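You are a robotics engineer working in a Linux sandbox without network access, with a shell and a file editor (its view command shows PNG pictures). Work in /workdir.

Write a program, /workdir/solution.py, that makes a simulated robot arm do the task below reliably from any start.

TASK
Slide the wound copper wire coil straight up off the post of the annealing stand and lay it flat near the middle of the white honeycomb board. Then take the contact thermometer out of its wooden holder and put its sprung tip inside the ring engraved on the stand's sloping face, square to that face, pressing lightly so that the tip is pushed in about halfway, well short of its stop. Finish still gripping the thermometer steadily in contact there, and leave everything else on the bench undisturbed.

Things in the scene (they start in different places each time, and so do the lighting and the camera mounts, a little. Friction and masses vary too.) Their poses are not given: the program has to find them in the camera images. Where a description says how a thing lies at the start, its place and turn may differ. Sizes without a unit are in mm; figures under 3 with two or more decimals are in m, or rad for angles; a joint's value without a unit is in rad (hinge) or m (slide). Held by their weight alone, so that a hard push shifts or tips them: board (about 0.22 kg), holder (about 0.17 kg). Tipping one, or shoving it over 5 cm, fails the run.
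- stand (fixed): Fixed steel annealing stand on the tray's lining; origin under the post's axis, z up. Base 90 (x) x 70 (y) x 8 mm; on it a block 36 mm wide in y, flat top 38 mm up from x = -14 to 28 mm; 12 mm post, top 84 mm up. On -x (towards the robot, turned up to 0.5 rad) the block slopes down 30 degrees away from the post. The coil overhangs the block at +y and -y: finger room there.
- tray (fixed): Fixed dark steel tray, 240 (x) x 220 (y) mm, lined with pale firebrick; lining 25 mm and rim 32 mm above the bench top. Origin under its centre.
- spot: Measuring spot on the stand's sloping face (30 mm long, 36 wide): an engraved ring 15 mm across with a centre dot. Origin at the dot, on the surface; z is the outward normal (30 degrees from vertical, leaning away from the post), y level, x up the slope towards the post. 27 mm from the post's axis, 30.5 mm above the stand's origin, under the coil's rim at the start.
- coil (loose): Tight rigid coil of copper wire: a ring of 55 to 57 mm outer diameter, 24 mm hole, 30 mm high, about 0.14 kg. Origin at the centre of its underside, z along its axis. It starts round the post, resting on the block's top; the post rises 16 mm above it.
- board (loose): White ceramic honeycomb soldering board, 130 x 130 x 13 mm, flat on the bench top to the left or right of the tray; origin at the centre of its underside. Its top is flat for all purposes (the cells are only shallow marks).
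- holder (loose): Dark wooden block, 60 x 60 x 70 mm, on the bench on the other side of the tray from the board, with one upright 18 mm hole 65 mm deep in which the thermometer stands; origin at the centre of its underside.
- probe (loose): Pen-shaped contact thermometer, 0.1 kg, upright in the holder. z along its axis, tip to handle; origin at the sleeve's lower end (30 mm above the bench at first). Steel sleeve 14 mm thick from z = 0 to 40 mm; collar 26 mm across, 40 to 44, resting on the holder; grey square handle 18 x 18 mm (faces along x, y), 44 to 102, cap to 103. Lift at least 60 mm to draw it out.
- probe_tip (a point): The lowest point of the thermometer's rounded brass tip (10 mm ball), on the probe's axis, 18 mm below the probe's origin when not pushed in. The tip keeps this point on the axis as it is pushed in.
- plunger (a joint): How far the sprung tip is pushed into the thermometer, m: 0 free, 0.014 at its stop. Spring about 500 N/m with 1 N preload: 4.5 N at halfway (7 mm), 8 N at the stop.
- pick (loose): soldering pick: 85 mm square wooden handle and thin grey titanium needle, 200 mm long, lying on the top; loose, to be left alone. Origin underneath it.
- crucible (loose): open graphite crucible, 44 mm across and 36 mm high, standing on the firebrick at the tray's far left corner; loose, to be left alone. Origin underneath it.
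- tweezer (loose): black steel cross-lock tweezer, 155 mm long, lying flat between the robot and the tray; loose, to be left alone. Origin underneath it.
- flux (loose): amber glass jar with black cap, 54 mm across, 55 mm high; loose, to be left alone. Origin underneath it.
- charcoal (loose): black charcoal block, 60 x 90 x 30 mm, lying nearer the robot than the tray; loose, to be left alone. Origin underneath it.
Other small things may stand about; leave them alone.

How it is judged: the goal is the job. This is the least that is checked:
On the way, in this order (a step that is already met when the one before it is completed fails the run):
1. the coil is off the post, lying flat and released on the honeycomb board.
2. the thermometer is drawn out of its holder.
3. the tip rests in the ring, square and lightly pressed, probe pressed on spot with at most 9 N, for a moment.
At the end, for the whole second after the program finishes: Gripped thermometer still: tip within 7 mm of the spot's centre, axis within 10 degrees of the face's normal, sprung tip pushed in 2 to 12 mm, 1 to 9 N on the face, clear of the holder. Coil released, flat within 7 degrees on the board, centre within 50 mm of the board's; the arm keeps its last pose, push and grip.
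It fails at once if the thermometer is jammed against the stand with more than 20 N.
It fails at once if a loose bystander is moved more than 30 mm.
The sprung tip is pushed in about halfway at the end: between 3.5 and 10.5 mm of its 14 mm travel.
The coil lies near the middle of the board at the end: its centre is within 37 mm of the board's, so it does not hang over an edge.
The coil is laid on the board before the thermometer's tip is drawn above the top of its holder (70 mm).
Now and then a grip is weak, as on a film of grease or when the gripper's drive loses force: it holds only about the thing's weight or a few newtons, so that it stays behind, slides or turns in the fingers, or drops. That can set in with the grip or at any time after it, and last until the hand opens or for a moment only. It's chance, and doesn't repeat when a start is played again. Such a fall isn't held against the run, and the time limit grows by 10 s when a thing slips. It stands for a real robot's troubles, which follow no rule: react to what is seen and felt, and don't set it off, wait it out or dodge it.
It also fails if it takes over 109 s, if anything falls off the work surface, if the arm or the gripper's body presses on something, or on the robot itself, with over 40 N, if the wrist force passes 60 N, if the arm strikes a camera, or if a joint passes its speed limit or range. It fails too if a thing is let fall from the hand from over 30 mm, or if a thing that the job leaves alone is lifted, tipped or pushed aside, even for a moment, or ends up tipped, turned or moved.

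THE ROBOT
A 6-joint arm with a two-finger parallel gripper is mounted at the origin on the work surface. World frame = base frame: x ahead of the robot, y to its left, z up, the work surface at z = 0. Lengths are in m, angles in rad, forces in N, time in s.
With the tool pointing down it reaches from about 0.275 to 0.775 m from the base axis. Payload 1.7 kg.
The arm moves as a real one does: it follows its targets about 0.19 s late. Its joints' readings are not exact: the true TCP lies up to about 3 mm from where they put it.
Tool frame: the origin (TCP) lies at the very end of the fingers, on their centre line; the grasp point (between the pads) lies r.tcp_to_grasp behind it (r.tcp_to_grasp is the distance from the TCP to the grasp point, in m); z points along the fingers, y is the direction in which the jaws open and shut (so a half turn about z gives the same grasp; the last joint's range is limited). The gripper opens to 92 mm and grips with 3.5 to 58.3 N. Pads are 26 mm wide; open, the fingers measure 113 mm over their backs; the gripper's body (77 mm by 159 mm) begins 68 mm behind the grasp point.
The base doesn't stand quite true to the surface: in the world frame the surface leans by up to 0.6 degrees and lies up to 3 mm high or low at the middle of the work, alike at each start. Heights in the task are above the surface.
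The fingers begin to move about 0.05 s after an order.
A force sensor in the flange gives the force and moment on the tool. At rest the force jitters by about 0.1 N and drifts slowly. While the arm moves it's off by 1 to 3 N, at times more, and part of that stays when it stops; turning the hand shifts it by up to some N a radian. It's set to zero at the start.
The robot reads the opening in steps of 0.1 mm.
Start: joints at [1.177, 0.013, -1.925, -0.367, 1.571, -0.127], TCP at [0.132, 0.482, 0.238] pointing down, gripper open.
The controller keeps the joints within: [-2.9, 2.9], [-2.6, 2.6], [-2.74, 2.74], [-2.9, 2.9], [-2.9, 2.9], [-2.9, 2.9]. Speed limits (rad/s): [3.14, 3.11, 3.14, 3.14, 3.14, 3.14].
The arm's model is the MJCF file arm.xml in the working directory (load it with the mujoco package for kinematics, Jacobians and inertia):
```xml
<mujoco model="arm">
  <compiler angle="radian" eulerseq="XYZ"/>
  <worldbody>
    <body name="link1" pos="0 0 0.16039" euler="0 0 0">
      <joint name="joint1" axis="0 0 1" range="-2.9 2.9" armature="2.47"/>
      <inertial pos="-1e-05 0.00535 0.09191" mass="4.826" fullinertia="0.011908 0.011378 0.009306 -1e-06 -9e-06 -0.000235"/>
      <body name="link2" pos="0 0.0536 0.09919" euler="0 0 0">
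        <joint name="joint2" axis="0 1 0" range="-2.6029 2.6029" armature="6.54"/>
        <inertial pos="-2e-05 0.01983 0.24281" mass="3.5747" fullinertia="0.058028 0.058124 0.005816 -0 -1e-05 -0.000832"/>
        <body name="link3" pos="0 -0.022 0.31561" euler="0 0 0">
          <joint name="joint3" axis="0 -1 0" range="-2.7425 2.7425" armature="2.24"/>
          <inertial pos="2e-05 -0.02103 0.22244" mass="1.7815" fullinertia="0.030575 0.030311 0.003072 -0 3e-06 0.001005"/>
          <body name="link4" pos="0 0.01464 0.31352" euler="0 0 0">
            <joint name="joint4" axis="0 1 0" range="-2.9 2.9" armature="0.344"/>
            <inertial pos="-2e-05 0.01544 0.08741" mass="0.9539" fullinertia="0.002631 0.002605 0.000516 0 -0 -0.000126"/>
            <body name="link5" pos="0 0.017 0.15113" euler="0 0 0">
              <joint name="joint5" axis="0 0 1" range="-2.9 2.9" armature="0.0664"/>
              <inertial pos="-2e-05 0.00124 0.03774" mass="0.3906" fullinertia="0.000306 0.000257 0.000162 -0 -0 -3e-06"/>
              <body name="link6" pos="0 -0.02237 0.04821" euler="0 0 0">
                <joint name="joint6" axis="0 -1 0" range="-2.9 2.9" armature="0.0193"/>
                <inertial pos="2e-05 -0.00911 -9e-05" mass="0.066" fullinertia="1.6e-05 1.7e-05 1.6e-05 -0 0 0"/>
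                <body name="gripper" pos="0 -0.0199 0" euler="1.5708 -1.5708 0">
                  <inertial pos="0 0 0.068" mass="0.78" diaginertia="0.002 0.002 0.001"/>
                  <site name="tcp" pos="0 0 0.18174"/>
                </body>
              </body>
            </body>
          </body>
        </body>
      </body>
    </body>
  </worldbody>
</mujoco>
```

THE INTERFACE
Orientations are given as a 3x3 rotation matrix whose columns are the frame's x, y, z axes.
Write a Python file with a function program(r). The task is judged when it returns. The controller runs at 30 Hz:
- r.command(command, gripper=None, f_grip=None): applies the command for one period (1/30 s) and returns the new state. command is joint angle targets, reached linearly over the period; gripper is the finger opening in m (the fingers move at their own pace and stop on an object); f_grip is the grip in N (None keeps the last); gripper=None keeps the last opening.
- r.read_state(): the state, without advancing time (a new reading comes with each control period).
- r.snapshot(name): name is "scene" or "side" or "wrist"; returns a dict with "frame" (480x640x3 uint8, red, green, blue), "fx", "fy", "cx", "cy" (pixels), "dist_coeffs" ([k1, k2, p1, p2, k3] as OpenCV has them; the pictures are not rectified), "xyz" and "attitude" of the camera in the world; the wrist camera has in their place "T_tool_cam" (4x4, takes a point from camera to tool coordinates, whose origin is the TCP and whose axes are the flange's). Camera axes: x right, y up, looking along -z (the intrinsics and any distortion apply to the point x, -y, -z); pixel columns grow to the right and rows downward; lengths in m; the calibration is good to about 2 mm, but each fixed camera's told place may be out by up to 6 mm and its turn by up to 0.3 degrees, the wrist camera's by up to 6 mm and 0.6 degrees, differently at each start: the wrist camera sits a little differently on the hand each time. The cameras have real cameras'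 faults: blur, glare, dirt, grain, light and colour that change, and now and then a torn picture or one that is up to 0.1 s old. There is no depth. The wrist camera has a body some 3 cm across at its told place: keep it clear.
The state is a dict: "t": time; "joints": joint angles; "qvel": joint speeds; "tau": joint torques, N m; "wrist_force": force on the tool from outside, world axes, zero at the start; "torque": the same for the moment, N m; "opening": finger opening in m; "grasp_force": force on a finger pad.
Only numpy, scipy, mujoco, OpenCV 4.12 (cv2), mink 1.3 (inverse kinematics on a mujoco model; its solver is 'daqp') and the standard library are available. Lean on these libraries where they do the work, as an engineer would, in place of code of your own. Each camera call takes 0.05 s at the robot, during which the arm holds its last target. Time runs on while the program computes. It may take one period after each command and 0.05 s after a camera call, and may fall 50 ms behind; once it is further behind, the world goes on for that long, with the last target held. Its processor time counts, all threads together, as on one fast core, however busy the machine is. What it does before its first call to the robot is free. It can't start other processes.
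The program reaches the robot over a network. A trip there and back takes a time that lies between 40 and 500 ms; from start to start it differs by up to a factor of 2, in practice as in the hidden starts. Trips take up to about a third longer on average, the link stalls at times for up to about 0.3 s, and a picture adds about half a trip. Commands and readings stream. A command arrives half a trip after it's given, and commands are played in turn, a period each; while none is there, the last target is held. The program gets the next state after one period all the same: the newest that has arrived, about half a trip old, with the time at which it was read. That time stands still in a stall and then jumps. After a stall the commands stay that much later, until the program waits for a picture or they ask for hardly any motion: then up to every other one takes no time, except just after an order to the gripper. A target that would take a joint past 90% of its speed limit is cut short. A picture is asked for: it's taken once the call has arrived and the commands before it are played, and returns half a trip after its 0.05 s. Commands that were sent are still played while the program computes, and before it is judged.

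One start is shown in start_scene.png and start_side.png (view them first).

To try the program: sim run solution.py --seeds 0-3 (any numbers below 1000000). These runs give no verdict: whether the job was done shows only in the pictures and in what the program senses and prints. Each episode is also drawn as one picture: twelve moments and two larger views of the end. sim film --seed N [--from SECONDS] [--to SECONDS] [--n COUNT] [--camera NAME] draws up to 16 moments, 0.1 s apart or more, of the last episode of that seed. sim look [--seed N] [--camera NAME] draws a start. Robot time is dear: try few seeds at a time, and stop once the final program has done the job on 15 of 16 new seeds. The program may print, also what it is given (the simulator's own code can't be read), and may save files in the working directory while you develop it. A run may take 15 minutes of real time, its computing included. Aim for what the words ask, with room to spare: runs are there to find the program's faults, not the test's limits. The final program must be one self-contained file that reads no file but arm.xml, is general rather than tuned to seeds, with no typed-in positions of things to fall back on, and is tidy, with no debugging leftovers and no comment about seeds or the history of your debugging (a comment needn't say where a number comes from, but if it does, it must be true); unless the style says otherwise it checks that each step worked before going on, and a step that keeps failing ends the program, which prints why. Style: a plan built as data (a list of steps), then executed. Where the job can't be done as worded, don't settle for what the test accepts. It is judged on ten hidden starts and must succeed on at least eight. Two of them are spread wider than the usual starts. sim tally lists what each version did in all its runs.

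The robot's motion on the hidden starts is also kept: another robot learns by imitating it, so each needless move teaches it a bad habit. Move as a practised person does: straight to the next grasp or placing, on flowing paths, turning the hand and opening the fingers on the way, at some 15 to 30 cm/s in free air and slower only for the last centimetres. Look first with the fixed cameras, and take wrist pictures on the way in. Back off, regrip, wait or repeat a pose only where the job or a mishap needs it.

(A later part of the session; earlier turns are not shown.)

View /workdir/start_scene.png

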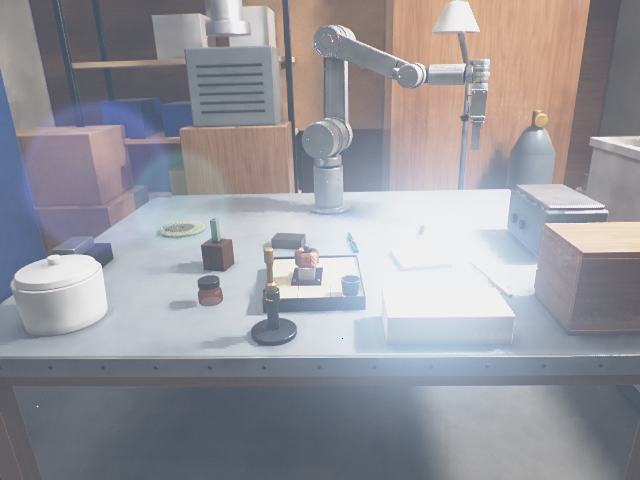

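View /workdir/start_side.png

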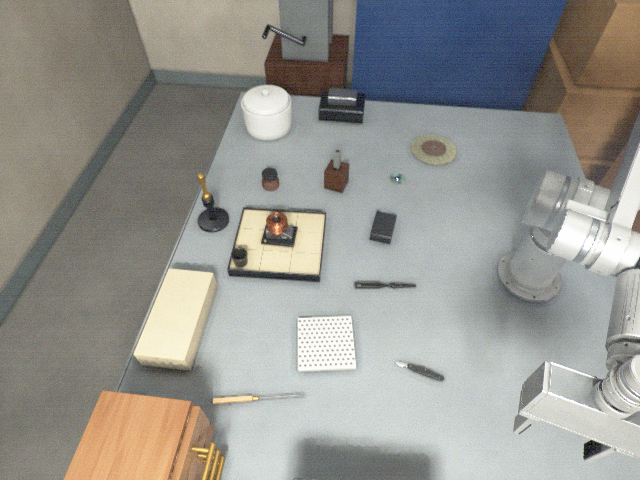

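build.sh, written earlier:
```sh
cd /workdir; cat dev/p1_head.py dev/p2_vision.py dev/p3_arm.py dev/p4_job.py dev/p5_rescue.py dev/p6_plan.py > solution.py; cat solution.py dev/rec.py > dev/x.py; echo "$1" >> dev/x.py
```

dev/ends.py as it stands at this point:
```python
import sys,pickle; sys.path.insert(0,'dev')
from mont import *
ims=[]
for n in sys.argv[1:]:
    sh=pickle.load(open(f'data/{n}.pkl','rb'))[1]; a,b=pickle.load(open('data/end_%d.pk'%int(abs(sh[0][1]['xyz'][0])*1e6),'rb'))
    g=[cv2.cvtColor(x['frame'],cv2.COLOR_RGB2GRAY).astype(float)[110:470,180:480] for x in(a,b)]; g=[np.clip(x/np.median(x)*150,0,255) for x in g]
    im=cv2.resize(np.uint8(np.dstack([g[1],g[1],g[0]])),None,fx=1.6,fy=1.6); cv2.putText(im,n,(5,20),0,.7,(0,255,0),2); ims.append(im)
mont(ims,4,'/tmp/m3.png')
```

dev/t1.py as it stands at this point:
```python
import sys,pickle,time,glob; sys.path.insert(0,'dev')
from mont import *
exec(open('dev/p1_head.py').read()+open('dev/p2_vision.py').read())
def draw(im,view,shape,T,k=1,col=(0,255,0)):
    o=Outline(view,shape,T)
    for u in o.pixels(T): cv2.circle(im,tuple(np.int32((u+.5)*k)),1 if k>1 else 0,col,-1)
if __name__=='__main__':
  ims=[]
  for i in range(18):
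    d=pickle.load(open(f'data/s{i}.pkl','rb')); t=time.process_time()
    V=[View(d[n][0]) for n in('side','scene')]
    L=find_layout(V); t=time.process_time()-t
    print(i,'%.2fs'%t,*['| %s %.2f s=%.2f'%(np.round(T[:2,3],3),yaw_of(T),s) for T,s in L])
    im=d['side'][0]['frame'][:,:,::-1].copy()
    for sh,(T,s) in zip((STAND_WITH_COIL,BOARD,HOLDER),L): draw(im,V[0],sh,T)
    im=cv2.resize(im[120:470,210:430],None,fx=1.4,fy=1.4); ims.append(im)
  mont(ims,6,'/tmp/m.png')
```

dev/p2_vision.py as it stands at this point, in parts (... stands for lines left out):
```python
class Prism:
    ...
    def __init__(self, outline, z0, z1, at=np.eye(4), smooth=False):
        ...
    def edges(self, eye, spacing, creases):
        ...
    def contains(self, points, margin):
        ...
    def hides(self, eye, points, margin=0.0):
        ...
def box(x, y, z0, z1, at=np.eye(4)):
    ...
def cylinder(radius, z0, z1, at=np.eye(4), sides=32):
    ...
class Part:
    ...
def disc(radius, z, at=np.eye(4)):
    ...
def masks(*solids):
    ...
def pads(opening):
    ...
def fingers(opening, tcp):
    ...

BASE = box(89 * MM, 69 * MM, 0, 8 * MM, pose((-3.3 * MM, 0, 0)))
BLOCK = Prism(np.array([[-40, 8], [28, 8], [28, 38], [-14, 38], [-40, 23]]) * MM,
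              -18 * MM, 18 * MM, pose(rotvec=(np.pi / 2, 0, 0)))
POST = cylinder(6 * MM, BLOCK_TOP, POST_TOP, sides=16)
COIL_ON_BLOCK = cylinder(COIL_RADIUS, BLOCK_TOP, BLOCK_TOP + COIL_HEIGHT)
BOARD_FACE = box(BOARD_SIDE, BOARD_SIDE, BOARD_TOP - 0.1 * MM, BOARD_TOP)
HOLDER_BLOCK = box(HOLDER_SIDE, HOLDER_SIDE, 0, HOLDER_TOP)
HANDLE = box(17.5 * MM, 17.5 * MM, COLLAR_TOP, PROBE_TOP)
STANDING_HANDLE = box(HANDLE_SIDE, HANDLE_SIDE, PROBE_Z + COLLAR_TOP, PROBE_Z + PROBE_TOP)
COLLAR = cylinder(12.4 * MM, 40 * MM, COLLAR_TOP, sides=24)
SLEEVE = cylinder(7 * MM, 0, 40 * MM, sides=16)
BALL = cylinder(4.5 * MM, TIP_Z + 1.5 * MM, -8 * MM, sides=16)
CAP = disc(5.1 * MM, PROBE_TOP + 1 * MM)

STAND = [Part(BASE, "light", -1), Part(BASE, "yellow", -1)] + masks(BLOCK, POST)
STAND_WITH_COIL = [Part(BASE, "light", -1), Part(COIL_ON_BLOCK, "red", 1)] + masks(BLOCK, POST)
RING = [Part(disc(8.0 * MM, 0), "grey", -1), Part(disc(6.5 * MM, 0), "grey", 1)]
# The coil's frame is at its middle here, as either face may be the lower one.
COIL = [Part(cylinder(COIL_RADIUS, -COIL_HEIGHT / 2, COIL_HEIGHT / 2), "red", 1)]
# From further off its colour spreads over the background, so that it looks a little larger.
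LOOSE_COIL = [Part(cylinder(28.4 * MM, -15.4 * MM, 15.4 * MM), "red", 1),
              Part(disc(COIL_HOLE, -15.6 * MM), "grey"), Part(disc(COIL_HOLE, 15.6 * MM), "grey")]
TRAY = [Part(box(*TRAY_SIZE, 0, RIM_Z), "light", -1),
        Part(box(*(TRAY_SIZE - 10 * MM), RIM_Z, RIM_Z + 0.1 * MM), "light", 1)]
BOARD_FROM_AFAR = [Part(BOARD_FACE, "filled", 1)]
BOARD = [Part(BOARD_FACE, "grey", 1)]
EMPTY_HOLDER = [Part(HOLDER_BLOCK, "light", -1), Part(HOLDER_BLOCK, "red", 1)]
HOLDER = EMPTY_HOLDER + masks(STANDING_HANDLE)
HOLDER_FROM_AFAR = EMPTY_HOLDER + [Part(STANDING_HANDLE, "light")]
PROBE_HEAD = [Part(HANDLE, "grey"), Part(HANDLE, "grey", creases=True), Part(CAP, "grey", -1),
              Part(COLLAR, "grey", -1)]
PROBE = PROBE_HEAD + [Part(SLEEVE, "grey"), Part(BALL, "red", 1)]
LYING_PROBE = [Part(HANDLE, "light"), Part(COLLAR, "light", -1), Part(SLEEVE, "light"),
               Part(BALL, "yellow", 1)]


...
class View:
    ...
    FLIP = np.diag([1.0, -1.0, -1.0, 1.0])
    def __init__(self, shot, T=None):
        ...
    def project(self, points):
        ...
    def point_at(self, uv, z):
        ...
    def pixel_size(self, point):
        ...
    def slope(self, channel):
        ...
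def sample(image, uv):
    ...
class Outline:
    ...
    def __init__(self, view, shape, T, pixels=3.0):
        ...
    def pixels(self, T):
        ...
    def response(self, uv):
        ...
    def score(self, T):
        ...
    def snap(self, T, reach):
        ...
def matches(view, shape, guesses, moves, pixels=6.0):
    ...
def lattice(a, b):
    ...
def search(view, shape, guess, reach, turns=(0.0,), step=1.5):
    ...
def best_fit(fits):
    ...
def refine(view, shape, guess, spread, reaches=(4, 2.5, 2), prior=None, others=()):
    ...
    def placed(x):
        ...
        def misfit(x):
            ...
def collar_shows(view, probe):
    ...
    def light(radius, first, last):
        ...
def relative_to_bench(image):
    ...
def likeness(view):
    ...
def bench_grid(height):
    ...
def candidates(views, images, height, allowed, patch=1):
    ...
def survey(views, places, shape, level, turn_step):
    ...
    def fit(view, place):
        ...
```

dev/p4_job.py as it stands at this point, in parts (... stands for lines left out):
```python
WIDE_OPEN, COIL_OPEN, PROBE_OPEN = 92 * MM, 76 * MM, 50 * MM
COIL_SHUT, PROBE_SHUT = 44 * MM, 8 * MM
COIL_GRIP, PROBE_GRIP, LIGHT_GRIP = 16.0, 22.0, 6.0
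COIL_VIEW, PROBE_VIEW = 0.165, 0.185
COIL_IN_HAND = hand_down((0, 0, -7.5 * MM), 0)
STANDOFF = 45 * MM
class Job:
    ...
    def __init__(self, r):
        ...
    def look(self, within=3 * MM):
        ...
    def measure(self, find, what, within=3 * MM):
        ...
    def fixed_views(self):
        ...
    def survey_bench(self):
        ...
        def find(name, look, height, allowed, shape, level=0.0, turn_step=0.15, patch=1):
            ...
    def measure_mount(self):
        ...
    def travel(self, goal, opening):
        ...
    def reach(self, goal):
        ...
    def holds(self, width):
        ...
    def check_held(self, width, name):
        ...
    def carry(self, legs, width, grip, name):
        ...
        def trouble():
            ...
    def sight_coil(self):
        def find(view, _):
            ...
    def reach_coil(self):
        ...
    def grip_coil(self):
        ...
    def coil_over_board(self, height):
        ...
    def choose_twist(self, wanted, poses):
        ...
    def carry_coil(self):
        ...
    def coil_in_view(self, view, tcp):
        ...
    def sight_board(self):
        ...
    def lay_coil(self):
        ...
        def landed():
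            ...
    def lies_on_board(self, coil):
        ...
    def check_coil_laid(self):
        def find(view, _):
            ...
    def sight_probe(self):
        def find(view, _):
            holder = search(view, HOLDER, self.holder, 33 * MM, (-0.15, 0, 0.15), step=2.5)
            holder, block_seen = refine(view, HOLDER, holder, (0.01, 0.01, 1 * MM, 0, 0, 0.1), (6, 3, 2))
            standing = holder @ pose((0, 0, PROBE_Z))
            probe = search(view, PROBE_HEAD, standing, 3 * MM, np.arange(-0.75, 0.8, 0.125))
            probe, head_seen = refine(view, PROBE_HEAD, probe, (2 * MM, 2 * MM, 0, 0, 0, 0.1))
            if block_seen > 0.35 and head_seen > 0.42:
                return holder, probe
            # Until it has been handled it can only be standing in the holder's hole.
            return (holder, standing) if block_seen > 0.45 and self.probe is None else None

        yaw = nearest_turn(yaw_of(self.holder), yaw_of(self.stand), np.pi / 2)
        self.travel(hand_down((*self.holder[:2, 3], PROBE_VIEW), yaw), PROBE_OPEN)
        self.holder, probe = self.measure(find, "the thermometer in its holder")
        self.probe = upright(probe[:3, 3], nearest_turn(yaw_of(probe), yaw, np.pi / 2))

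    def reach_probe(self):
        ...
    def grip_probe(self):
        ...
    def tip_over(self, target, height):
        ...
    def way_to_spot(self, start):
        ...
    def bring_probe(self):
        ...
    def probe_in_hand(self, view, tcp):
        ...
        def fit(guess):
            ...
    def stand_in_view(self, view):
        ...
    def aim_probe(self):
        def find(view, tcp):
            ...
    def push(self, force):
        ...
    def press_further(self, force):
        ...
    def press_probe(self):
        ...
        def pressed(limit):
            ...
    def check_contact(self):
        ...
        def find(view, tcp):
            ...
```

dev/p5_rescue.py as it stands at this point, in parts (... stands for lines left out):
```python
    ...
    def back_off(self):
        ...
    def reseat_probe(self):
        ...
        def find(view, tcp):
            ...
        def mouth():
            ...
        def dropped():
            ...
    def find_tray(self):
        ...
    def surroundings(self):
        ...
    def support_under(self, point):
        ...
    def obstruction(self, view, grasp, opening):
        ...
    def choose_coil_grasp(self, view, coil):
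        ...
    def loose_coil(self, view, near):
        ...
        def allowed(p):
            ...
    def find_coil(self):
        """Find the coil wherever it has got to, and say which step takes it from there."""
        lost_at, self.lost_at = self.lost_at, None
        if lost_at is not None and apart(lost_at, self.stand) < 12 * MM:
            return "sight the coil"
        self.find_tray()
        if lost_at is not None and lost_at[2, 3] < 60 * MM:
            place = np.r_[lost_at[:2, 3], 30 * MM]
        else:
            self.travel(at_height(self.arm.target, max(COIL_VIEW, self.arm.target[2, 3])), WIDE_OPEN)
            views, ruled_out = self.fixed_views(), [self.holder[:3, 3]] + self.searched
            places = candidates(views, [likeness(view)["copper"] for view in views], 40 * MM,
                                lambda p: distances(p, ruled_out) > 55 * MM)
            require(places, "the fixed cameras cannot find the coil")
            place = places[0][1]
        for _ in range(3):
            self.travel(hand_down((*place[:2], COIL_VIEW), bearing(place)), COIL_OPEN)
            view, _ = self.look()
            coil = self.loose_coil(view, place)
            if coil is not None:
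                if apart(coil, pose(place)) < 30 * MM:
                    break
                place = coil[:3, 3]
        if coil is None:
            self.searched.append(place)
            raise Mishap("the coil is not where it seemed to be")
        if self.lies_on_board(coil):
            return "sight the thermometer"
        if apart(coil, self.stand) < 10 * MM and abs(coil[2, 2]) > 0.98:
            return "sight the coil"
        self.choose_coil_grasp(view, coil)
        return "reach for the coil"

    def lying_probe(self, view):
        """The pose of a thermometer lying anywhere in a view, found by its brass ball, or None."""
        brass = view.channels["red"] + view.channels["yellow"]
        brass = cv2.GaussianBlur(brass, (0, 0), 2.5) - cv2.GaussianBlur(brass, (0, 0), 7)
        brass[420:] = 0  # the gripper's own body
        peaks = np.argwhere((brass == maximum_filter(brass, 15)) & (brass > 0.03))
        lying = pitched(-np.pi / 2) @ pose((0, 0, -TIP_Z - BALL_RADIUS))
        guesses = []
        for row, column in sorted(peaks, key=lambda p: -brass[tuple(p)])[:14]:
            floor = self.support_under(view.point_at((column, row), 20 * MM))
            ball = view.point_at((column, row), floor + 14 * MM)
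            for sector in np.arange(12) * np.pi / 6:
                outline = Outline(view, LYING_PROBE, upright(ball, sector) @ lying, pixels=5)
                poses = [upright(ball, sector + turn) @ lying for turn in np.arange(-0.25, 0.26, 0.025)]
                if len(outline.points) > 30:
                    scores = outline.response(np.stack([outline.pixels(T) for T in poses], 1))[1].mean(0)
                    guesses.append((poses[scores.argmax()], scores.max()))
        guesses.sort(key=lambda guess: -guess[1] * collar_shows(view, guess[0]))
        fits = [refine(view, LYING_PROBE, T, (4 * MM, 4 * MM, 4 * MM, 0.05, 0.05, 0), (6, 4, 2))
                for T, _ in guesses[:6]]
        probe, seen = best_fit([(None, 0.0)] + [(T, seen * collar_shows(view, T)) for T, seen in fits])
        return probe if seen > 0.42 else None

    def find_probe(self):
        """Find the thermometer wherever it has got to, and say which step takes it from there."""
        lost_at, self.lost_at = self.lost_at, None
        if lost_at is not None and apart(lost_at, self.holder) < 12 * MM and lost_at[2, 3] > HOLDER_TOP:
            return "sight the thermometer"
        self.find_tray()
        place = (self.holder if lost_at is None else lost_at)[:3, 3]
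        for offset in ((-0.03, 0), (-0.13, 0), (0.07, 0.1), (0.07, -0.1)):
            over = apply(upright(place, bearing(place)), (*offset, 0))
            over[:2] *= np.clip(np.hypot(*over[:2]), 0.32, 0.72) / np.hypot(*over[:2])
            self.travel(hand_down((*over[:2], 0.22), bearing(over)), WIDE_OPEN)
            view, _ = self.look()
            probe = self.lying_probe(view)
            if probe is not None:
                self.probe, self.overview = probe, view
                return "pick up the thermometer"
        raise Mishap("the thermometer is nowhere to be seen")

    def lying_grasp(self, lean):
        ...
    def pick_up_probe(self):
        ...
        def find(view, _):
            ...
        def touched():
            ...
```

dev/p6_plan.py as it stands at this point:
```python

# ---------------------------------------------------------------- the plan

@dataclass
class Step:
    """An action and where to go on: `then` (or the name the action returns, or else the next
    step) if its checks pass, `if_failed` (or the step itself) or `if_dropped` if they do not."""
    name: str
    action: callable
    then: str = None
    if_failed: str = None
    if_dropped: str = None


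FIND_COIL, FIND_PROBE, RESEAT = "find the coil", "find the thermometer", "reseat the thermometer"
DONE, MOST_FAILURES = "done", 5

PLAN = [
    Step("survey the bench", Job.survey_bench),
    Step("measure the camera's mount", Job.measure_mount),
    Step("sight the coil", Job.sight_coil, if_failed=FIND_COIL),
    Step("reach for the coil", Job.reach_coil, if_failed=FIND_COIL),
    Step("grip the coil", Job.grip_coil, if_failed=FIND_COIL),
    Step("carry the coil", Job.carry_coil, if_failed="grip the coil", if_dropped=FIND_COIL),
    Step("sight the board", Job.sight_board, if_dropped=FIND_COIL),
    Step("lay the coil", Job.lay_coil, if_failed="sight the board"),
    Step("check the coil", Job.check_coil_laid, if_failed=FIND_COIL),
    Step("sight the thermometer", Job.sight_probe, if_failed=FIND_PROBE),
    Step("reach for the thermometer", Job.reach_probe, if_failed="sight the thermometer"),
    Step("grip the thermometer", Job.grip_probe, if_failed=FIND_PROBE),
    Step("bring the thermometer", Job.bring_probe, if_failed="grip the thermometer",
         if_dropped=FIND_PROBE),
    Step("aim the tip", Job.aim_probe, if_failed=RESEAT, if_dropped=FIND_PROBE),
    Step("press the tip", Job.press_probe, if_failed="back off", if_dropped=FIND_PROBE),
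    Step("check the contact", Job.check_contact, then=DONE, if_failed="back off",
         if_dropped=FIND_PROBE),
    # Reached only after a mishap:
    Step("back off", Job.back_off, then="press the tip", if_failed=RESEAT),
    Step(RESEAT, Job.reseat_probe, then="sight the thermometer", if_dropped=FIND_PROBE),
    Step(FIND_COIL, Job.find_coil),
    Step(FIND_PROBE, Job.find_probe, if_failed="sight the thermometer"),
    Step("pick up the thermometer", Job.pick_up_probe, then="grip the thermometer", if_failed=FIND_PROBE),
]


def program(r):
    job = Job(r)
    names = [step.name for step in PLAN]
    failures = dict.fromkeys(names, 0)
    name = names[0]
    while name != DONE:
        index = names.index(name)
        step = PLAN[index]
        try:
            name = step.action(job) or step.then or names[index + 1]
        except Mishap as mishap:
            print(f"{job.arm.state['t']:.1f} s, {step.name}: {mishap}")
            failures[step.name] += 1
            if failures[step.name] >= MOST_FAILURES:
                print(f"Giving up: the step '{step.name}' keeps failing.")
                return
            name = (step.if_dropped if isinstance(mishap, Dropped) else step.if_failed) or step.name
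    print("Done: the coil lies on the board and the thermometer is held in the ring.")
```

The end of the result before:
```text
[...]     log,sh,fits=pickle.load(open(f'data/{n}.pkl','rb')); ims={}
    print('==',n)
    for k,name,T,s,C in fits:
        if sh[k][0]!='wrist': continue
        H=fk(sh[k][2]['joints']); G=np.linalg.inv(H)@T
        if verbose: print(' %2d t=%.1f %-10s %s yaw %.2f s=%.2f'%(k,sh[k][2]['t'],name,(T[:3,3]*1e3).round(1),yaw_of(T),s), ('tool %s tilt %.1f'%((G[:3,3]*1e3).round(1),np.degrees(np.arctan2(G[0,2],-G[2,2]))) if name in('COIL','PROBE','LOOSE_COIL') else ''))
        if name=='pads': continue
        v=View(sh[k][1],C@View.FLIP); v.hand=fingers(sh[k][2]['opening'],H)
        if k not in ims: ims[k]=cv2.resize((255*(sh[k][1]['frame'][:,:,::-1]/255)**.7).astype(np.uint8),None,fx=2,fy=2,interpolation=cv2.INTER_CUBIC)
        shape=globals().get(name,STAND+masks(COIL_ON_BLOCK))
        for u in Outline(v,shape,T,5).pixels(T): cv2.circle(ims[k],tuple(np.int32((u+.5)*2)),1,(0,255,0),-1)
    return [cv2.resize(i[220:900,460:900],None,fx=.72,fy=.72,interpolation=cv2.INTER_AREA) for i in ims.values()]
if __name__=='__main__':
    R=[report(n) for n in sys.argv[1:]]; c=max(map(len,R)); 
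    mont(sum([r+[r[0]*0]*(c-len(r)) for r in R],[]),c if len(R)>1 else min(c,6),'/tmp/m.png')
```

```bash
cd /workdir && cat dev/t1.py | head -30; ls data | tr '\n' ' '; cat > dev/hm.py <<'E'
import sys; sys.path.insert(0,'dev')
from t1 import *
names='x0 x1 a3 b6 b7 b8 c9 c10 c11 d7 d12 d13 d14 e15 e16 f20 f21 f22 f23 f24 f25 f26 f27'.split()
ims=[]
for n in names:
    D=pickle.load(open(f'data/{n}.pkl','rb'))
    if len(D)<3: continue
    log,sh,fits=D
    k=next((f[0] for f in fits if f[1]=='HOLDER' and f[0]>2),None)
    if k is None: continue
    im=(255*(sh[k][1]['frame'][:,:,::-1]/255)**.7).astype(np.uint8)[100:400,190:490].copy()
    cv2.putText(im,n,(5,20),0,.6,(0,255,0),2); ims.append(im)
mont(ims,6,'/tmp/m.png')
E
python dev/hm.py
```

View /tmp/m.png

```text
import sys,pickle,time,glob; sys.path.insert(0,'dev')
from mont import *
exec(open('dev/p1_head.py').read()+open('dev/p2_vision.py').read())
def draw(im,view,shape,T,k=1,col=(0,255,0)):
    o=Outline(view,shape,T)
    for u in o.pixels(T): cv2.circle(im,tuple(np.int32((u+.5)*k)),1 if k>1 else 0,col,-1)
if __name__=='__main__':
  ims=[]
  for i in range(18):
    d=pickle.load(open(f'data/s{i}.pkl','rb')); t=time.process_time()
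    V=[View(d[n][0]) for n in('side','scene')]
    L=find_layout(V); t=time.process_time()-t
    print(i,'%.2fs'%t,*['| %s %.2f s=%.2f'%(np.round(T[:2,3],3),yaw_of(T),s) for T,s in L])
    im=d['side'][0]['frame'][:,:,::-1].copy()
    for sh,(T,s) in zip((STAND_WITH_COIL,BOARD,HOLDER),L): draw(im,V[0],sh,T)
    im=cv2.resize(im[120:470,210:430],None,fx=1.4,fy=1.4); ims.append(im)
  mont(ims,6,'/tmp/m.png')
a2.pkl a3.pkl a4.pkl a5.pkl b6.pkl b7.pkl b8.pkl c10.pkl c11.pkl c9.pkl d12.pkl d13.pkl d14.pkl d7.pkl e15.pkl e16.pkl end_450665.pk end_455831.pk end_455909.pk end_459831.pk end_463430.pk end_468151.pk end_474917.pk end_481246.pk f20.pkl f21.pkl f22.pkl f23.pkl f24.pkl f25.pkl f26.pkl f27.pkl s0.pkl s1.pkl s10.pkl s11.pkl s12.pkl s13.pkl s14.pkl s15.pkl s16.pkl s17.pkl s2.pkl s3.pkl s4.pkl s5.pkl s6.pkl s7.pkl s8.pkl s9.pkl x0.pkl x1.pkl
```

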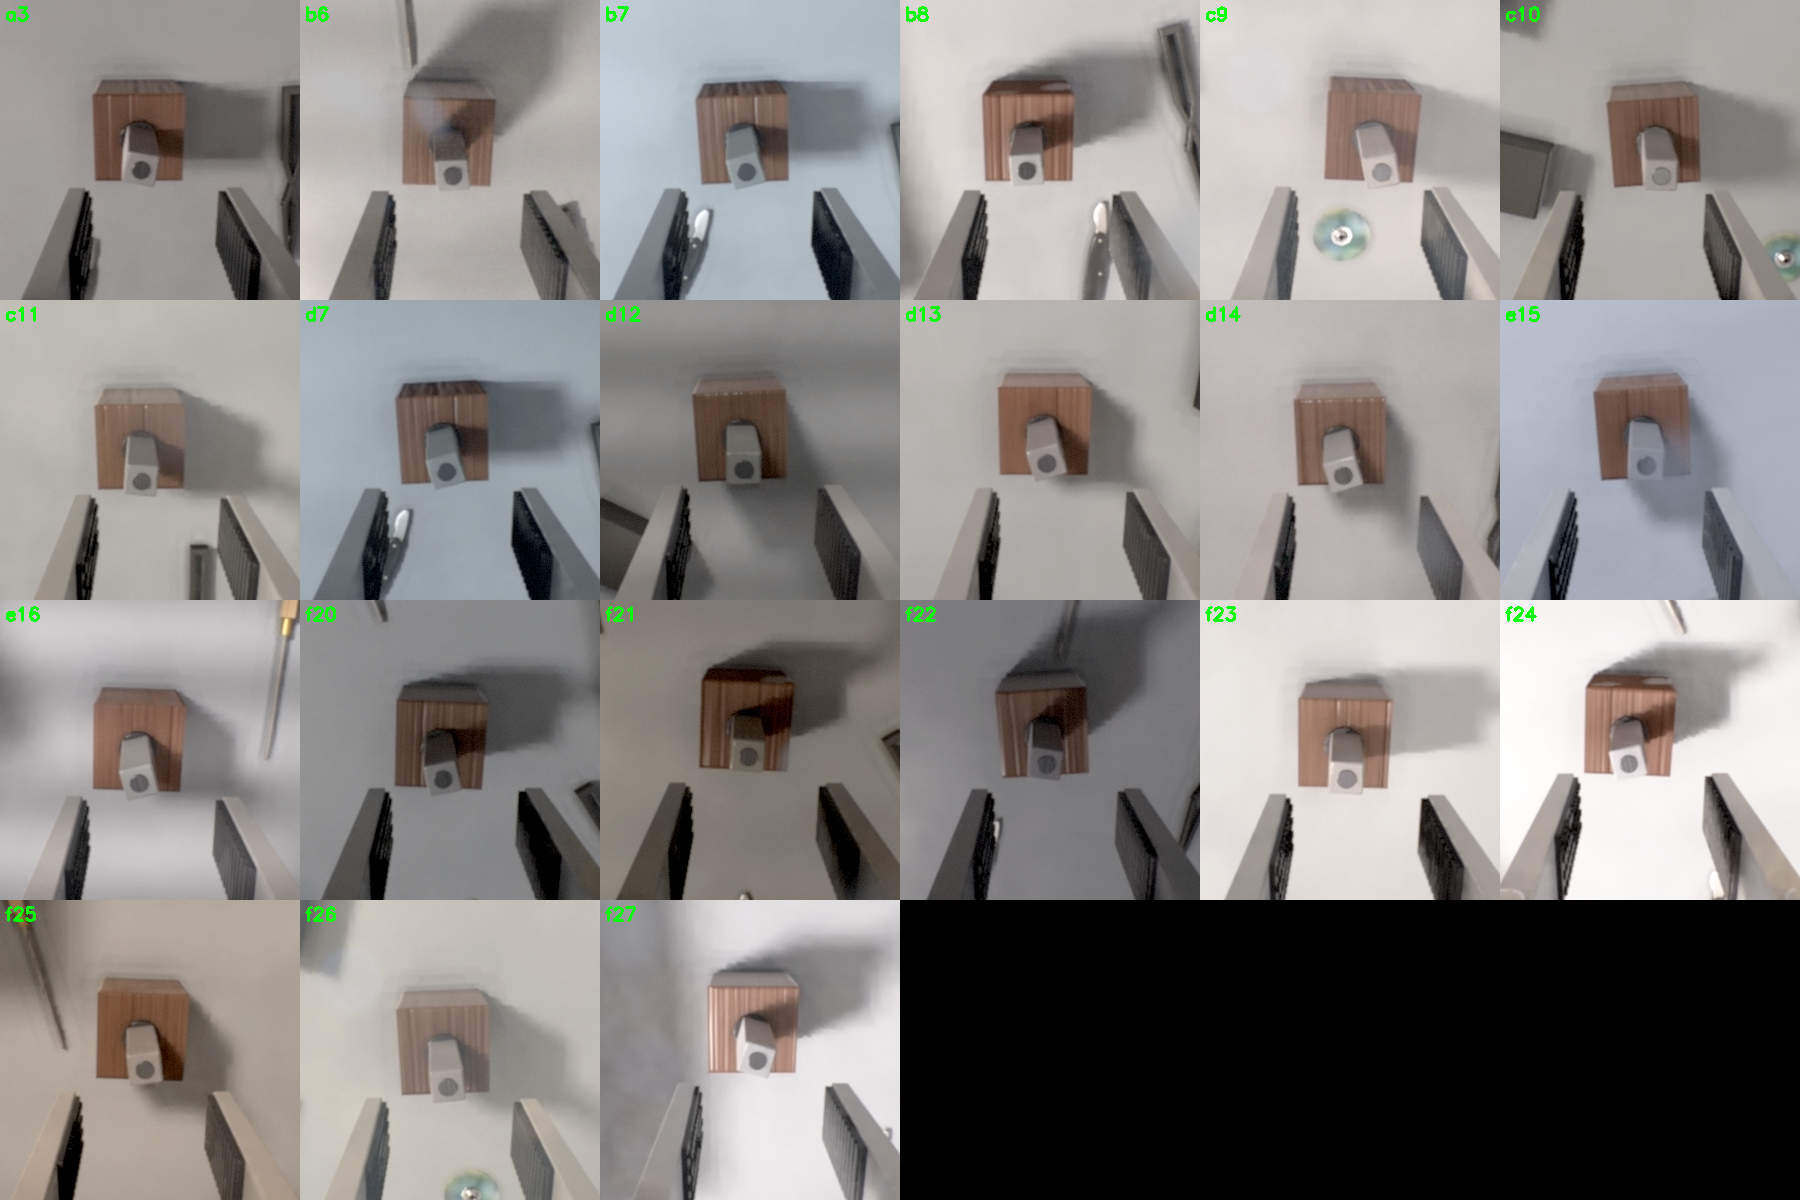

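```bash
cd /workdir && python - <<'E'
import re
p='dev/p2_vision.py'; s=open(p).read()
s=s.replace('''HOLDER_BLOCK = box(HOLDER_SIDE, HOLDER_SIDE, 0, HOLDER_TOP)
''','''HOLDER_BLOCK = box(HOLDER_SIDE, HOLDER_SIDE, 0, HOLDER_TOP)
HOLDER_FACE = box(HOLDER_SIDE, HOLDER_SIDE, HOLDER_TOP, HOLDER_TOP + 0.1 * MM)
''')
s=s.replace('''CAP = disc(5.1 * MM, PROBE_TOP + 1 * MM)
''','''CAP = disc(5.1 * MM, PROBE_TOP + 1 * MM)
STANDING_CAP = disc(5.1 * MM, PROBE_Z + PROBE_TOP + 1 * MM)
''')
s=s.replace('''EMPTY_HOLDER = [Part(HOLDER_BLOCK, "light", -1), Part(HOLDER_BLOCK, "red", 1)]
HOLDER = EMPTY_HOLDER + masks(STANDING_HANDLE)
HOLDER_FROM_AFAR = EMPTY_HOLDER + [Part(STANDING_HANDLE, "light")]
''','''HOLDER_FROM_AFAR = [Part(HOLDER_BLOCK, "light", -1), Part(HOLDER_BLOCK, "red", 1),
                    Part(STANDING_HANDLE, "light")]
# From above, the holder's sides may mirror the bench, so only its top is sure to look like wood.
EMPTY_HOLDER = [Part(HOLDER_BLOCK, "light", -1), Part(HOLDER_FACE, "red", 1)]
HOLDER = EMPTY_HOLDER + [Part(STANDING_CAP, "grey", -1)] + masks(STANDING_HANDLE)
''')
open(p,'w').write(s)
E
sh dev/build.sh
cat > dev/hs.py <<'E'
import sys; sys.path.insert(0,'dev')
exec(open('dev/stress2.py').read().split("def run(")[0])
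import time
names='a3 b6 b7 b8 c9 c10 c11 d7 d12 d13 d14 e15 e16 f20 f21 f22 f23 f24 f25 f26 f27'.split()
def one(n):
    log,sh,fits=pickle.load(open(f'data/{n}.pkl','rb'))
    f=next(f for f in fits if f[1]=='HOLDER' and f[0]>2); k=f[0]; H=fk(sh[k][2]['joints'])
    out=[]; ref=None
    for mode in('none','none','none','dirt','dirt','glare','glare','dark','over','blur','torn'):
        rng=np.random.default_rng(len(out)*100+names.index(n))
        v=View(degrade(sh[k][1],mode,rng),f[4]@View.FLIP); v.hand=fingers(sh[k][2]['opening'],H)
        g=upright((H[0,3]+rng.normal(0,.006),H[1,3]+rng.normal(0,.006),0),yaw_of(H)+rng.normal(0,.05))
        t=time.process_time()
        holder = search(v, HOLDER, g, 33 * MM, (-0.15, 0, 0.15), step=STEP)
        holder, b = refine(v, HOLDER, holder, (0.01, 0.01, 1 * MM, 0, 0, 0.1), (6, 3, 2))
        standing = holder @ pose((0, 0, PROBE_Z))
        probe = search(v, PROBE_HEAD, standing, 3 * MM, np.arange(-0.75, 0.8, 0.125))
        probe, h = refine(v, PROBE_HEAD, probe, (2 * MM, 2 * MM, 0, 0, 0, 0.1))
        t=time.process_time()-t
        if ref is None: ref=probe; extra=' old %.1f t %.2f'%(apart(holder,f[2])*1e3,t)
        out.append('%s %.2f %.2f %.1f/%.1f %.0f'%(mode[:2],b,h,apart(holder,ref)*1e3,apart(probe,ref)*1e3,np.degrees(nearest_turn(yaw_of(probe)-yaw_of(ref),0,np.pi/2))))
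    return n+' '+'|'.join(out)+extra
STEP=float(sys.argv[1])
for l in Pool(4).map(one,names): print(l)
E
python dev/hs.py 2
```

```text
a3 no 0.75 0.73 0.6/0.0 0|no 0.75 0.73 0.6/0.0 -0|no 0.75 0.73 0.6/0.0 -0|di 0.72 0.61 0.5/0.2 -0|di 0.64 0.71 0.5/0.0 -0|gl 0.49 0.57 0.5/0.4 -0|gl 0.47 0.59 0.6/0.4 -0|da 0.58 0.63 0.7/0.0 -0|ov 0.76 0.75 0.6/0.1 -1|bl 0.75 0.71 0.8/0.3 -1|to 0.48 0.48 7.9/5.7 43 old 0.9 t 0.34
b6 no 0.64 0.57 0.3/0.0 0|no 0.64 0.57 0.3/0.0 -0|no 0.63 0.57 0.3/0.0 -0|di 0.53 0.41 0.3/0.3 3|di 0.55 0.47 0.2/0.2 3|gl 0.39 0.38 0.3/0.4 0|gl 0.37 0.30 0.4/0.6 5|da 0.44 0.38 0.3/0.4 3|ov 0.66 0.68 0.3/0.0 -0|bl 0.64 0.50 0.4/0.1 1|to 0.44 0.34 0.3/4.2 29 old 0.2 t 0.22
b7 no 0.81 0.79 1.0/0.0 0|no 0.81 0.79 1.0/0.0 0|no 0.81 0.79 1.0/0.0 -0|di 0.75 0.55 0.9/0.3 0|di 0.76 0.62 1.0/0.2 0|gl 0.61 0.61 0.9/0.5 -0|gl 0.61 0.60 0.9/0.4 -0|da 0.63 0.63 1.1/0.3 -1|ov 0.81 0.82 1.1/0.0 0|bl 0.80 0.75 1.1/0.2 -0|to 0.65 0.75 8.6/6.9 -2 old 0.7 t 0.31
b8 no 0.76 0.69 0.7/0.0 0|no 0.76 0.69 0.7/0.0 -0|no 0.76 0.69 0.7/0.0 -0|di 0.72 0.47 0.6/0.2 0|di 0.73 0.68 0.7/0.2 -1|gl 0.61 0.54 0.5/0.5 -0|gl 0.64 0.52 0.5/0.5 -0|da 0.64 0.54 0.5/0.3 -1|ov 0.76 0.72 0.6/0.1 -1|bl 0.75 0.68 0.7/0.1 -1|to 0.55 0.53 0.7/0.5 -3 old 0.4 t 0.22
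c9 no 0.90 0.75 1.4/0.0 0|no 0.90 0.75 1.4/0.0 -0|no 0.90 0.75 1.4/0.0 -0|di 0.86 0.75 1.4/0.1 0|di 0.85 0.58 1.4/0.2 -1|gl 0.66 0.63 1.4/0.4 -0|gl 0.78 0.70 1.4/0.3 -0|da 0.64 0.61 1.3/0.2 0|ov 0.93 0.77 1.4/0.1 -0|bl 0.89 0.70 1.4/0.3 -0|to 0.69 0.51 1.5/0.1 0 old 0.4 t 0.26
c10 no 0.87 0.63 0.6/0.0 0|no 0.87 0.63 0.6/0.0 -0|no 0.87 0.63 0.6/0.0 0|di 0.77 0.61 0.7/0.1 -0|di 0.87 0.63 0.6/0.0 -0|gl 0.52 0.52 0.5/0.3 0|gl 0.52 0.53 0.5/0.3 0|da 0.61 0.52 0.6/0.3 -0|ov 0.90 0.66 0.6/0.2 -1|bl 0.85 0.61 0.6/0.3 -1|to 0.43 0.48 8.7/5.5 40 old 0.4 t 0.21
c11 no 0.69 0.77 1.1/0.0 0|no 0.69 0.77 1.1/0.0 0|no 0.69 0.77 1.1/0.0 -0|di 0.60 0.62 1.0/0.2 -0|di 0.65 0.77 1.2/0.0 0|gl 0.37 0.60 1.0/0.4 0|gl 0.50 0.66 1.1/0.3 0|da 0.42 0.64 1.1/0.3 1|ov 0.71 0.81 1.1/0.0 -0|bl 0.71 0.73 1.2/0.4 4|to 0.63 0.71 9.2/7.2 1 old 0.5 t 0.34
d7 no 0.81 0.78 1.0/0.0 0|no 0.81 0.78 1.0/0.0 0|no 0.81 0.78 1.0/0.0 -0|di 0.76 0.70 1.0/0.2 -0|di 0.71 0.56 1.1/0.2 0|gl 0.69 0.66 0.9/0.5 -0|gl 0.55 0.57 0.9/0.5 -0|da 0.63 0.65 1.0/0.4 -0|ov 0.80 0.82 1.1/0.0 0|bl 0.80 0.75 1.1/0.2 -0|to 0.59 0.75 8.7/6.9 -1 old 0.6 t 0.22
d12 no 0.69 0.73 0.4/0.0 0|no 0.69 0.73 0.4/0.0 0|no 0.69 0.73 0.4/0.0 0|di 0.60 0.69 0.4/0.1 -0|di 0.58 0.73 0.0/0.2 -0|gl 0.28 0.57 0.0/0.4 -0|gl 0.30 0.53 0.1/0.4 -0|da 0.46 0.64 0.4/0.0 0|ov 0.81 0.80 0.5/0.4 -4|bl 0.67 0.67 0.6/0.2 0|to 0.42 0.62 7.8/6.4 -2 old 0.3 t 0.21
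d13 no 0.77 0.82 0.8/0.0 0|no 0.77 0.82 0.8/0.0 -0|no 0.77 0.82 0.8/0.0 0|di 0.76 0.82 0.8/0.0 0|di 0.71 0.65 0.7/0.3 0|gl 0.61 0.71 0.8/0.2 -0|gl 0.53 0.67 0.7/0.1 -0|da 0.54 0.68 0.6/0.0 -0|ov 0.78 0.86 0.8/0.0 0|bl 0.79 0.79 0.9/0.1 -0|to 0.77 0.82 0.8/0.0 0 old 0.4 t 0.34
d14 no 0.78 0.84 0.5/0.0 0|no 0.78 0.84 0.5/0.0 0|no 0.78 0.84 0.5/0.0 -0|di 0.69 0.64 0.6/0.1 0|di 0.71 0.65 0.4/0.2 -0|gl 0.42 0.70 0.2/0.4 0|gl 0.62 0.76 0.4/0.2 -0|da 0.54 0.74 0.4/0.2 -0|ov 0.81 0.86 0.4/0.1 -0|bl 0.80 0.81 0.8/0.3 -0|to 0.78 0.80 0.5/0.1 -0 old 0.4 t 0.21
e15 no 0.87 0.74 1.3/0.0 0|no 0.87 0.74 1.3/0.0 -0|no 0.87 0.74 1.3/0.0 -0|di 0.81 0.68 1.3/0.2 0|di 0.79 0.53 1.2/0.1 -0|gl 0.53 0.56 1.1/0.1 0|gl 0.63 0.59 1.2/0.2 1|da 0.57 0.57 1.3/0.2 0|ov 0.89 0.79 1.3/0.1 0|bl 0.86 0.71 1.6/0.5 0|to 0.87 0.74 1.3/0.0 -0 old 0.6 t 0.22
e16 no 0.85 0.80 1.0/0.0 0|no 0.85 0.80 1.0/0.0 -0|no 0.85 0.80 1.0/0.0 -0|di 0.72 0.66 1.1/0.0 0|di 0.77 0.63 0.9/0.2 -0|gl 0.47 0.60 0.9/0.3 -0|gl 0.49 0.60 0.9/0.2 -0|da 0.63 0.70 1.1/0.2 -0|ov 0.89 0.87 1.1/0.1 -0|bl 0.80 0.74 1.1/0.2 -1|to 0.50 0.50 5.4/6.5 2 old 0.7 t 0.21
f20 no 0.66 0.66 0.1/0.0 0|no 0.67 0.66 0.1/0.0 -0|no 0.66 0.66 0.1/0.0 -0|di 0.64 0.59 0.1/0.1 -0|di 0.60 0.57 0.2/0.3 -1|gl 0.35 0.36 0.1/0.6 -0|gl 0.39 0.37 0.1/0.6 -2|da 0.51 0.52 0.3/0.1 -0|ov 0.66 0.76 0.1/0.1 0|bl 0.70 0.64 0.2/0.1 -1|to 0.47 0.57 7.7/6.2 -5 old 1.1 t 0.22
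f21 no 0.76 0.66 0.7/0.0 0|no 0.76 0.66 0.7/0.0 -0|no 0.76 0.66 0.7/0.0 -0|di 0.68 0.44 0.6/0.2 -0|di 0.71 0.61 0.6/0.1 -0|gl 0.37 0.39 0.7/0.5 -0|gl 0.41 0.43 0.7/0.5 -0|da 0.65 0.51 0.8/0.2 -0|ov 0.78 0.74 0.7/0.0 -0|bl 0.75 0.63 0.7/0.1 -1|to 0.42 0.44 8.0/5.9 8 old 0.2 t 0.21
f22 no 0.55 0.69 0.4/0.0 0|no 0.55 0.69 0.4/0.0 0|no 0.55 0.69 0.4/0.0 0|di 0.46 0.51 0.6/0.1 -0|di 0.55 0.68 0.4/0.0 -0|gl 0.19 0.45 0.7/0.7 0|gl 0.37 0.56 0.5/0.3 0|da 0.37 0.57 0.4/0.3 0|ov 0.57 0.76 0.3/0.0 -0|bl 0.58 0.66 0.5/0.4 -1|to 0.42 0.51 5.1/6.7 3 old 0.5 t 0.22
f23 no 0.84 0.70 0.5/0.0 0|no 0.84 0.70 0.5/0.0 -0|no 0.84 0.70 0.5/0.0 -0|di 0.84 0.70 0.5/0.0 -0|di 0.77 0.56 0.5/0.7 5|gl 0.68 0.57 0.5/0.7 5|gl 0.62 0.58 0.6/0.7 5|da 0.60 0.52 0.7/0.1 0|ov 0.86 0.73 0.5/0.2 -0|bl 0.83 0.66 0.6/0.5 -1|to 0.84 0.70 0.5/0.0 -0 old 0.9 t 0.21
f24 no 0.74 0.68 0.1/0.0 0|no 0.74 0.68 0.1/0.0 0|no 0.74 0.68 0.1/0.0 0|di 0.71 0.49 0.0/0.2 1|di 0.68 0.58 0.2/0.2 0|gl 0.71 0.54 0.2/0.4 -0|gl 0.67 0.54 0.3/0.4 -0|da 0.64 0.49 0.2/0.3 -0|ov 0.75 0.70 0.1/0.1 -0|bl 0.73 0.64 0.2/0.1 -0|to 0.60 0.62 8.2/6.6 -5 old 0.3 t 0.21
f25 no 0.83 0.81 0.4/0.0 0|no 0.83 0.81 0.4/0.0 -0|no 0.83 0.81 0.4/0.0 -0|di 0.76 0.73 0.5/0.1 -0|di 0.75 0.73 0.3/0.0 -0|gl 0.58 0.70 0.3/0.2 0|gl 0.64 0.72 0.3/0.2 0|da 0.65 0.72 0.5/0.0 0|ov 0.85 0.84 0.4/0.0 0|bl 0.84 0.74 0.7/0.4 1|to 0.83 0.81 0.4/0.0 -0 old 0.6 t 0.21
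f26 no 0.69 0.75 0.5/0.0 0|no 0.69 0.75 0.5/0.0 -0|no 0.69 0.75 0.5/0.0 0|di 0.67 0.76 0.6/0.1 0|di 0.59 0.62 0.6/0.2 -0|gl 0.38 0.59 0.6/0.1 -0|gl 0.39 0.64 0.5/0.1 0|da 0.39 0.59 0.6/0.1 -0|ov 0.72 0.79 0.4/0.2 0|bl 0.68 0.71 0.5/0.1 1|to 0.46 0.34 6.8/6.5 33 old 0.4 t 0.21
f27 no 0.52 0.76 0.1/0.0 0|no 0.52 0.76 0.1/0.0 0|no 0.52 0.76 0.1/0.0 0|di 0.50 0.73 0.2/0.0 -0|di 0.43 0.68 0.3/0.0 -0|gl 0.29 0.63 0.6/0.2 0|gl 0.35 0.66 0.4/0.2 0|da 0.22 0.64 0.6/0.3 0|ov 0.53 0.75 0.1/0.3 -3|bl 0.45 0.72 0.2/0.1 -1|to 0.41 0.57 3.6/0.2 0 old 10.8 t 0.20
```

```bash
cd /workdir && python - <<'E'
p='dev/p4_job.py'; s=open(p).read()
a=s.index("            holder = search(view, HOLDER, self.holder, 33"); b=s.index("        yaw = nearest_turn(yaw_of(self.holder)")
s=s[:a]+'''            holder = search(view, HOLDER, self.holder, 33 * MM, (-0.15, 0, 0.15), step=2)
            holder, block_seen = refine(view, HOLDER, holder, (0.01, 0.01, 1 * MM, 0, 0, 0.1), (6, 3, 2))
            probe = search(view, PROBE_HEAD, holder @ pose((0, 0, PROBE_Z)), 3 * MM,
                           np.arange(-0.75, 0.8, 0.125))
            probe, head_seen = refine(view, PROBE_HEAD, probe, (2 * MM, 2 * MM, 0, 0, 0, 0.1))
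            # Until it has been handled it must be standing there, so a fainter sight of it will do.
            enough = 0.25 if self.probe is None else 0.42
            return (holder, probe) if head_seen > enough and block_seen + head_seen > 0.65 else None

'''+s[b:]
open(p,'w').write(s)
p='dev/p5_rescue.py'; s=open(p).read()
s=s.replace('''        lost_at, self.lost_at = self.lost_at, None
        if lost_at is not None and apart(lost_at, self.holder) < 12 * MM and lost_at[2, 3] > HOLDER_TOP:
''','''        lost_at, self.lost_at = self.lost_at, None
        if self.probe is None:
            return "find the holder"
        if lost_at is not None and apart(lost_at, self.holder) < 12 * MM and lost_at[2, 3] > HOLDER_TOP:
''')
s=s.replace('''    def lying_probe(self, view):''','''    def find_holder(self):
        """Look for the holder from higher up, where the view is wider."""
        def find(view, _):
            holder = search(view, HOLDER, self.holder, 90 * MM, np.arange(-0.75, 0.8, 0.15), step=2.5)
            holder, seen = refine(view, HOLDER, holder, (0.01, 0.01, 0, 0, 0, 0.1))
            return holder if seen > 0.3 else None

        self.travel(at_height(self.arm.target, PROBE_VIEW + 60 * MM), WIDE_OPEN)
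        self.holder = self.measure(find, "the holder")

    def lying_probe(self, view):''')
open(p,'w').write(s)
p='dev/p6_plan.py'; s=open(p).read()
s=s.replace('''    Step("pick up the thermometer"''','''    Step("find the holder", Job.find_holder, then="sight the thermometer"),
    Step("pick up the thermometer"''')
open(p,'w').write(s)
E
sh dev/build.sh
cat > /tmp/t.py <<'E'
import sys; sys.path.insert(0,'dev')
exec(open('dev/stress2.py').read().split("def run(")[0])
import time
# wrong-place / empty-holder scores, wide search
for n in 'c9 c11 f27 f22 b6 f20'.split():
    log,sh,fits=pickle.load(open(f'data/{n}.pkl','rb'))
    pad=np.linalg.inv(next(f[2] for f in fits if f[1]=='pads'))@np.array(sh[2][1]['T_tool_cam'])
    ref=next(f for f in fits if f[1]=='HOLDER' and f[0]>2)[2]
    for k,(nm,p,st,_) in enumerate(sh):
        if nm!='wrist' or k<3 or k>16: continue
        H=fk(st['joints']); v=View(p,H@pad); v.hand=fingers(st['opening'],H)
        g=upright((H[0,3],H[1,3],0),yaw_of(H))
        holder = search(v, HOLDER, g, 33 * MM, (-0.15, 0, 0.15), step=2)
        holder, b = refine(v, HOLDER, holder, (0.01, 0.01, 1 * MM, 0, 0, 0.1), (6, 3, 2))
        probe = search(v, PROBE_HEAD, holder @ pose((0, 0, PROBE_Z)), 3 * MM, np.arange(-0.75, 0.8, 0.125))
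        probe, h = refine(v, PROBE_HEAD, probe, (2 * MM, 2 * MM, 0, 0, 0, 0.1))
        w=''
        if H[2,3]>.16:
            t=time.process_time(); T=search(v, HOLDER, g, 90 * MM, np.arange(-0.75, 0.8, 0.15), step=2.5); T,s=refine(v, HOLDER, T, (0.01, 0.01, 0, 0, 0, 0.1)); w='wide %.2f d=%.0f t=%.2f'%(s,apart(T,ref)*1e3,time.process_time()-t)
        print(n,k,'z%.2f d=%.0f'%(H[2,3],apart(H,ref)*1e3),'%.2f %.2f'%(b,h),w)
E
python /tmp/t.py
```

```text
c9 3 z0.17 d=337 0.41 0.34 wide 0.41 d=324 t=2.87
c9 4 z0.04 d=567 0.06 0.18 
c9 5 z0.02 d=557 0.27 0.21 
c9 6 z0.19 d=16 0.90 0.75 wide 0.89 d=0 t=1.77
c9 7 z0.15 d=267 -0.03 0.25 
c9 8 z0.22 d=265 0.13 0.33 wide 0.15 d=297 t=1.55
c9 9 z0.07 d=230 0.15 0.16 
c9 10 z0.16 d=264 0.16 0.31 wide 0.19 d=302 t=3.09
c9 11 z0.11 d=280 0.18 0.18 
c9 12 z0.15 d=267 0.08 0.40 
c9 13 z0.11 d=280 0.16 0.19 
c11 3 z0.17 d=296 0.44 0.33 wide 0.43 d=294 t=2.17
c11 4 z0.04 d=587 0.19 0.11 
c11 5 z0.02 d=589 0.15 0.20 
c11 6 z0.19 d=7 0.69 0.77 wide 0.67 d=1 t=1.89
c11 7 z0.22 d=94 0.20 0.06 wide 0.53 d=3 t=1.89
c11 8 z0.07 d=209 0.13 0.08 
f27 3 z0.17 d=327 0.31 0.43 wide 0.27 d=332 t=3.97
f27 4 z0.04 d=565 0.10 0.12 
f27 5 z0.02 d=573 0.23 0.16 
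f27 6 z0.19 d=8 0.52 0.76 wide 0.52 d=11 t=2.03
f27 7 z0.18 d=8 0.52 0.75 wide 0.52 d=11 t=1.84
f27 8 z0.22 d=24 0.26 0.80 wide 0.36 d=11 t=1.55
f27 9 z0.22 d=124 0.04 0.16 wide 0.15 d=166 t=1.94
f27 10 z0.22 d=122 0.02 0.00 wide 0.59 d=13 t=2.26
f27 11 z0.22 d=129 0.01 0.09 wide 0.36 d=36 t=2.26
f27 12 z0.18 d=8 0.51 0.75 wide 0.51 d=11 t=3.27
f27 13 z0.18 d=8 0.52 0.75 wide 0.52 d=11 t=2.17
f27 14 z0.22 d=24 0.26 0.81 wide 0.36 d=11 t=3.59
f27 15 z0.22 d=124 0.04 0.16 wide 0.15 d=166 t=1.88
f27 16 z0.22 d=122 0.01 0.00 wide 0.59 d=13 t=2.78
f22 3 z0.17 d=328 0.32 0.36 wide 0.31 d=327 t=3.40
f22 4 z0.04 d=607 0.24 0.30 
f22 5 z0.02 d=608 0.19 0.12 
f22 6 z0.19 d=2 0.55 0.69 wide 0.54 d=1 t=1.89
f22 7 z0.15 d=298 0.15 0.31 
f22 8 z0.11 d=305 0.18 0.14 
b6 3 z0.17 d=293 0.42 0.36 wide 0.38 d=305 t=2.99
b6 6 z0.17 d=368 0.28 0.22 wide 0.25 d=381 t=2.56
b6 7 z0.04 d=566 0.20 0.15 
b6 8 z0.03 d=570 0.06 0.16 
b6 9 z0.19 d=4 0.63 0.57 wide 0.62 d=1 t=1.96
b6 10 z0.24 d=139 0.13 0.15 wide 0.14 d=137 t=1.31
f20 3 z0.17 d=288 0.40 0.36 wide 0.40 d=285 t=3.01
f20 4 z0.04 d=533 0.19 0.32 
f20 5 z0.02 d=535 0.05 0.14 
f20 6 z0.19 d=8 0.66 0.66 wide 0.67 d=2 t=2.04
f20 7 z0.15 d=316 -0.00 0.40 
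f20 8 z0.11 d=303 0.11 0.43
```

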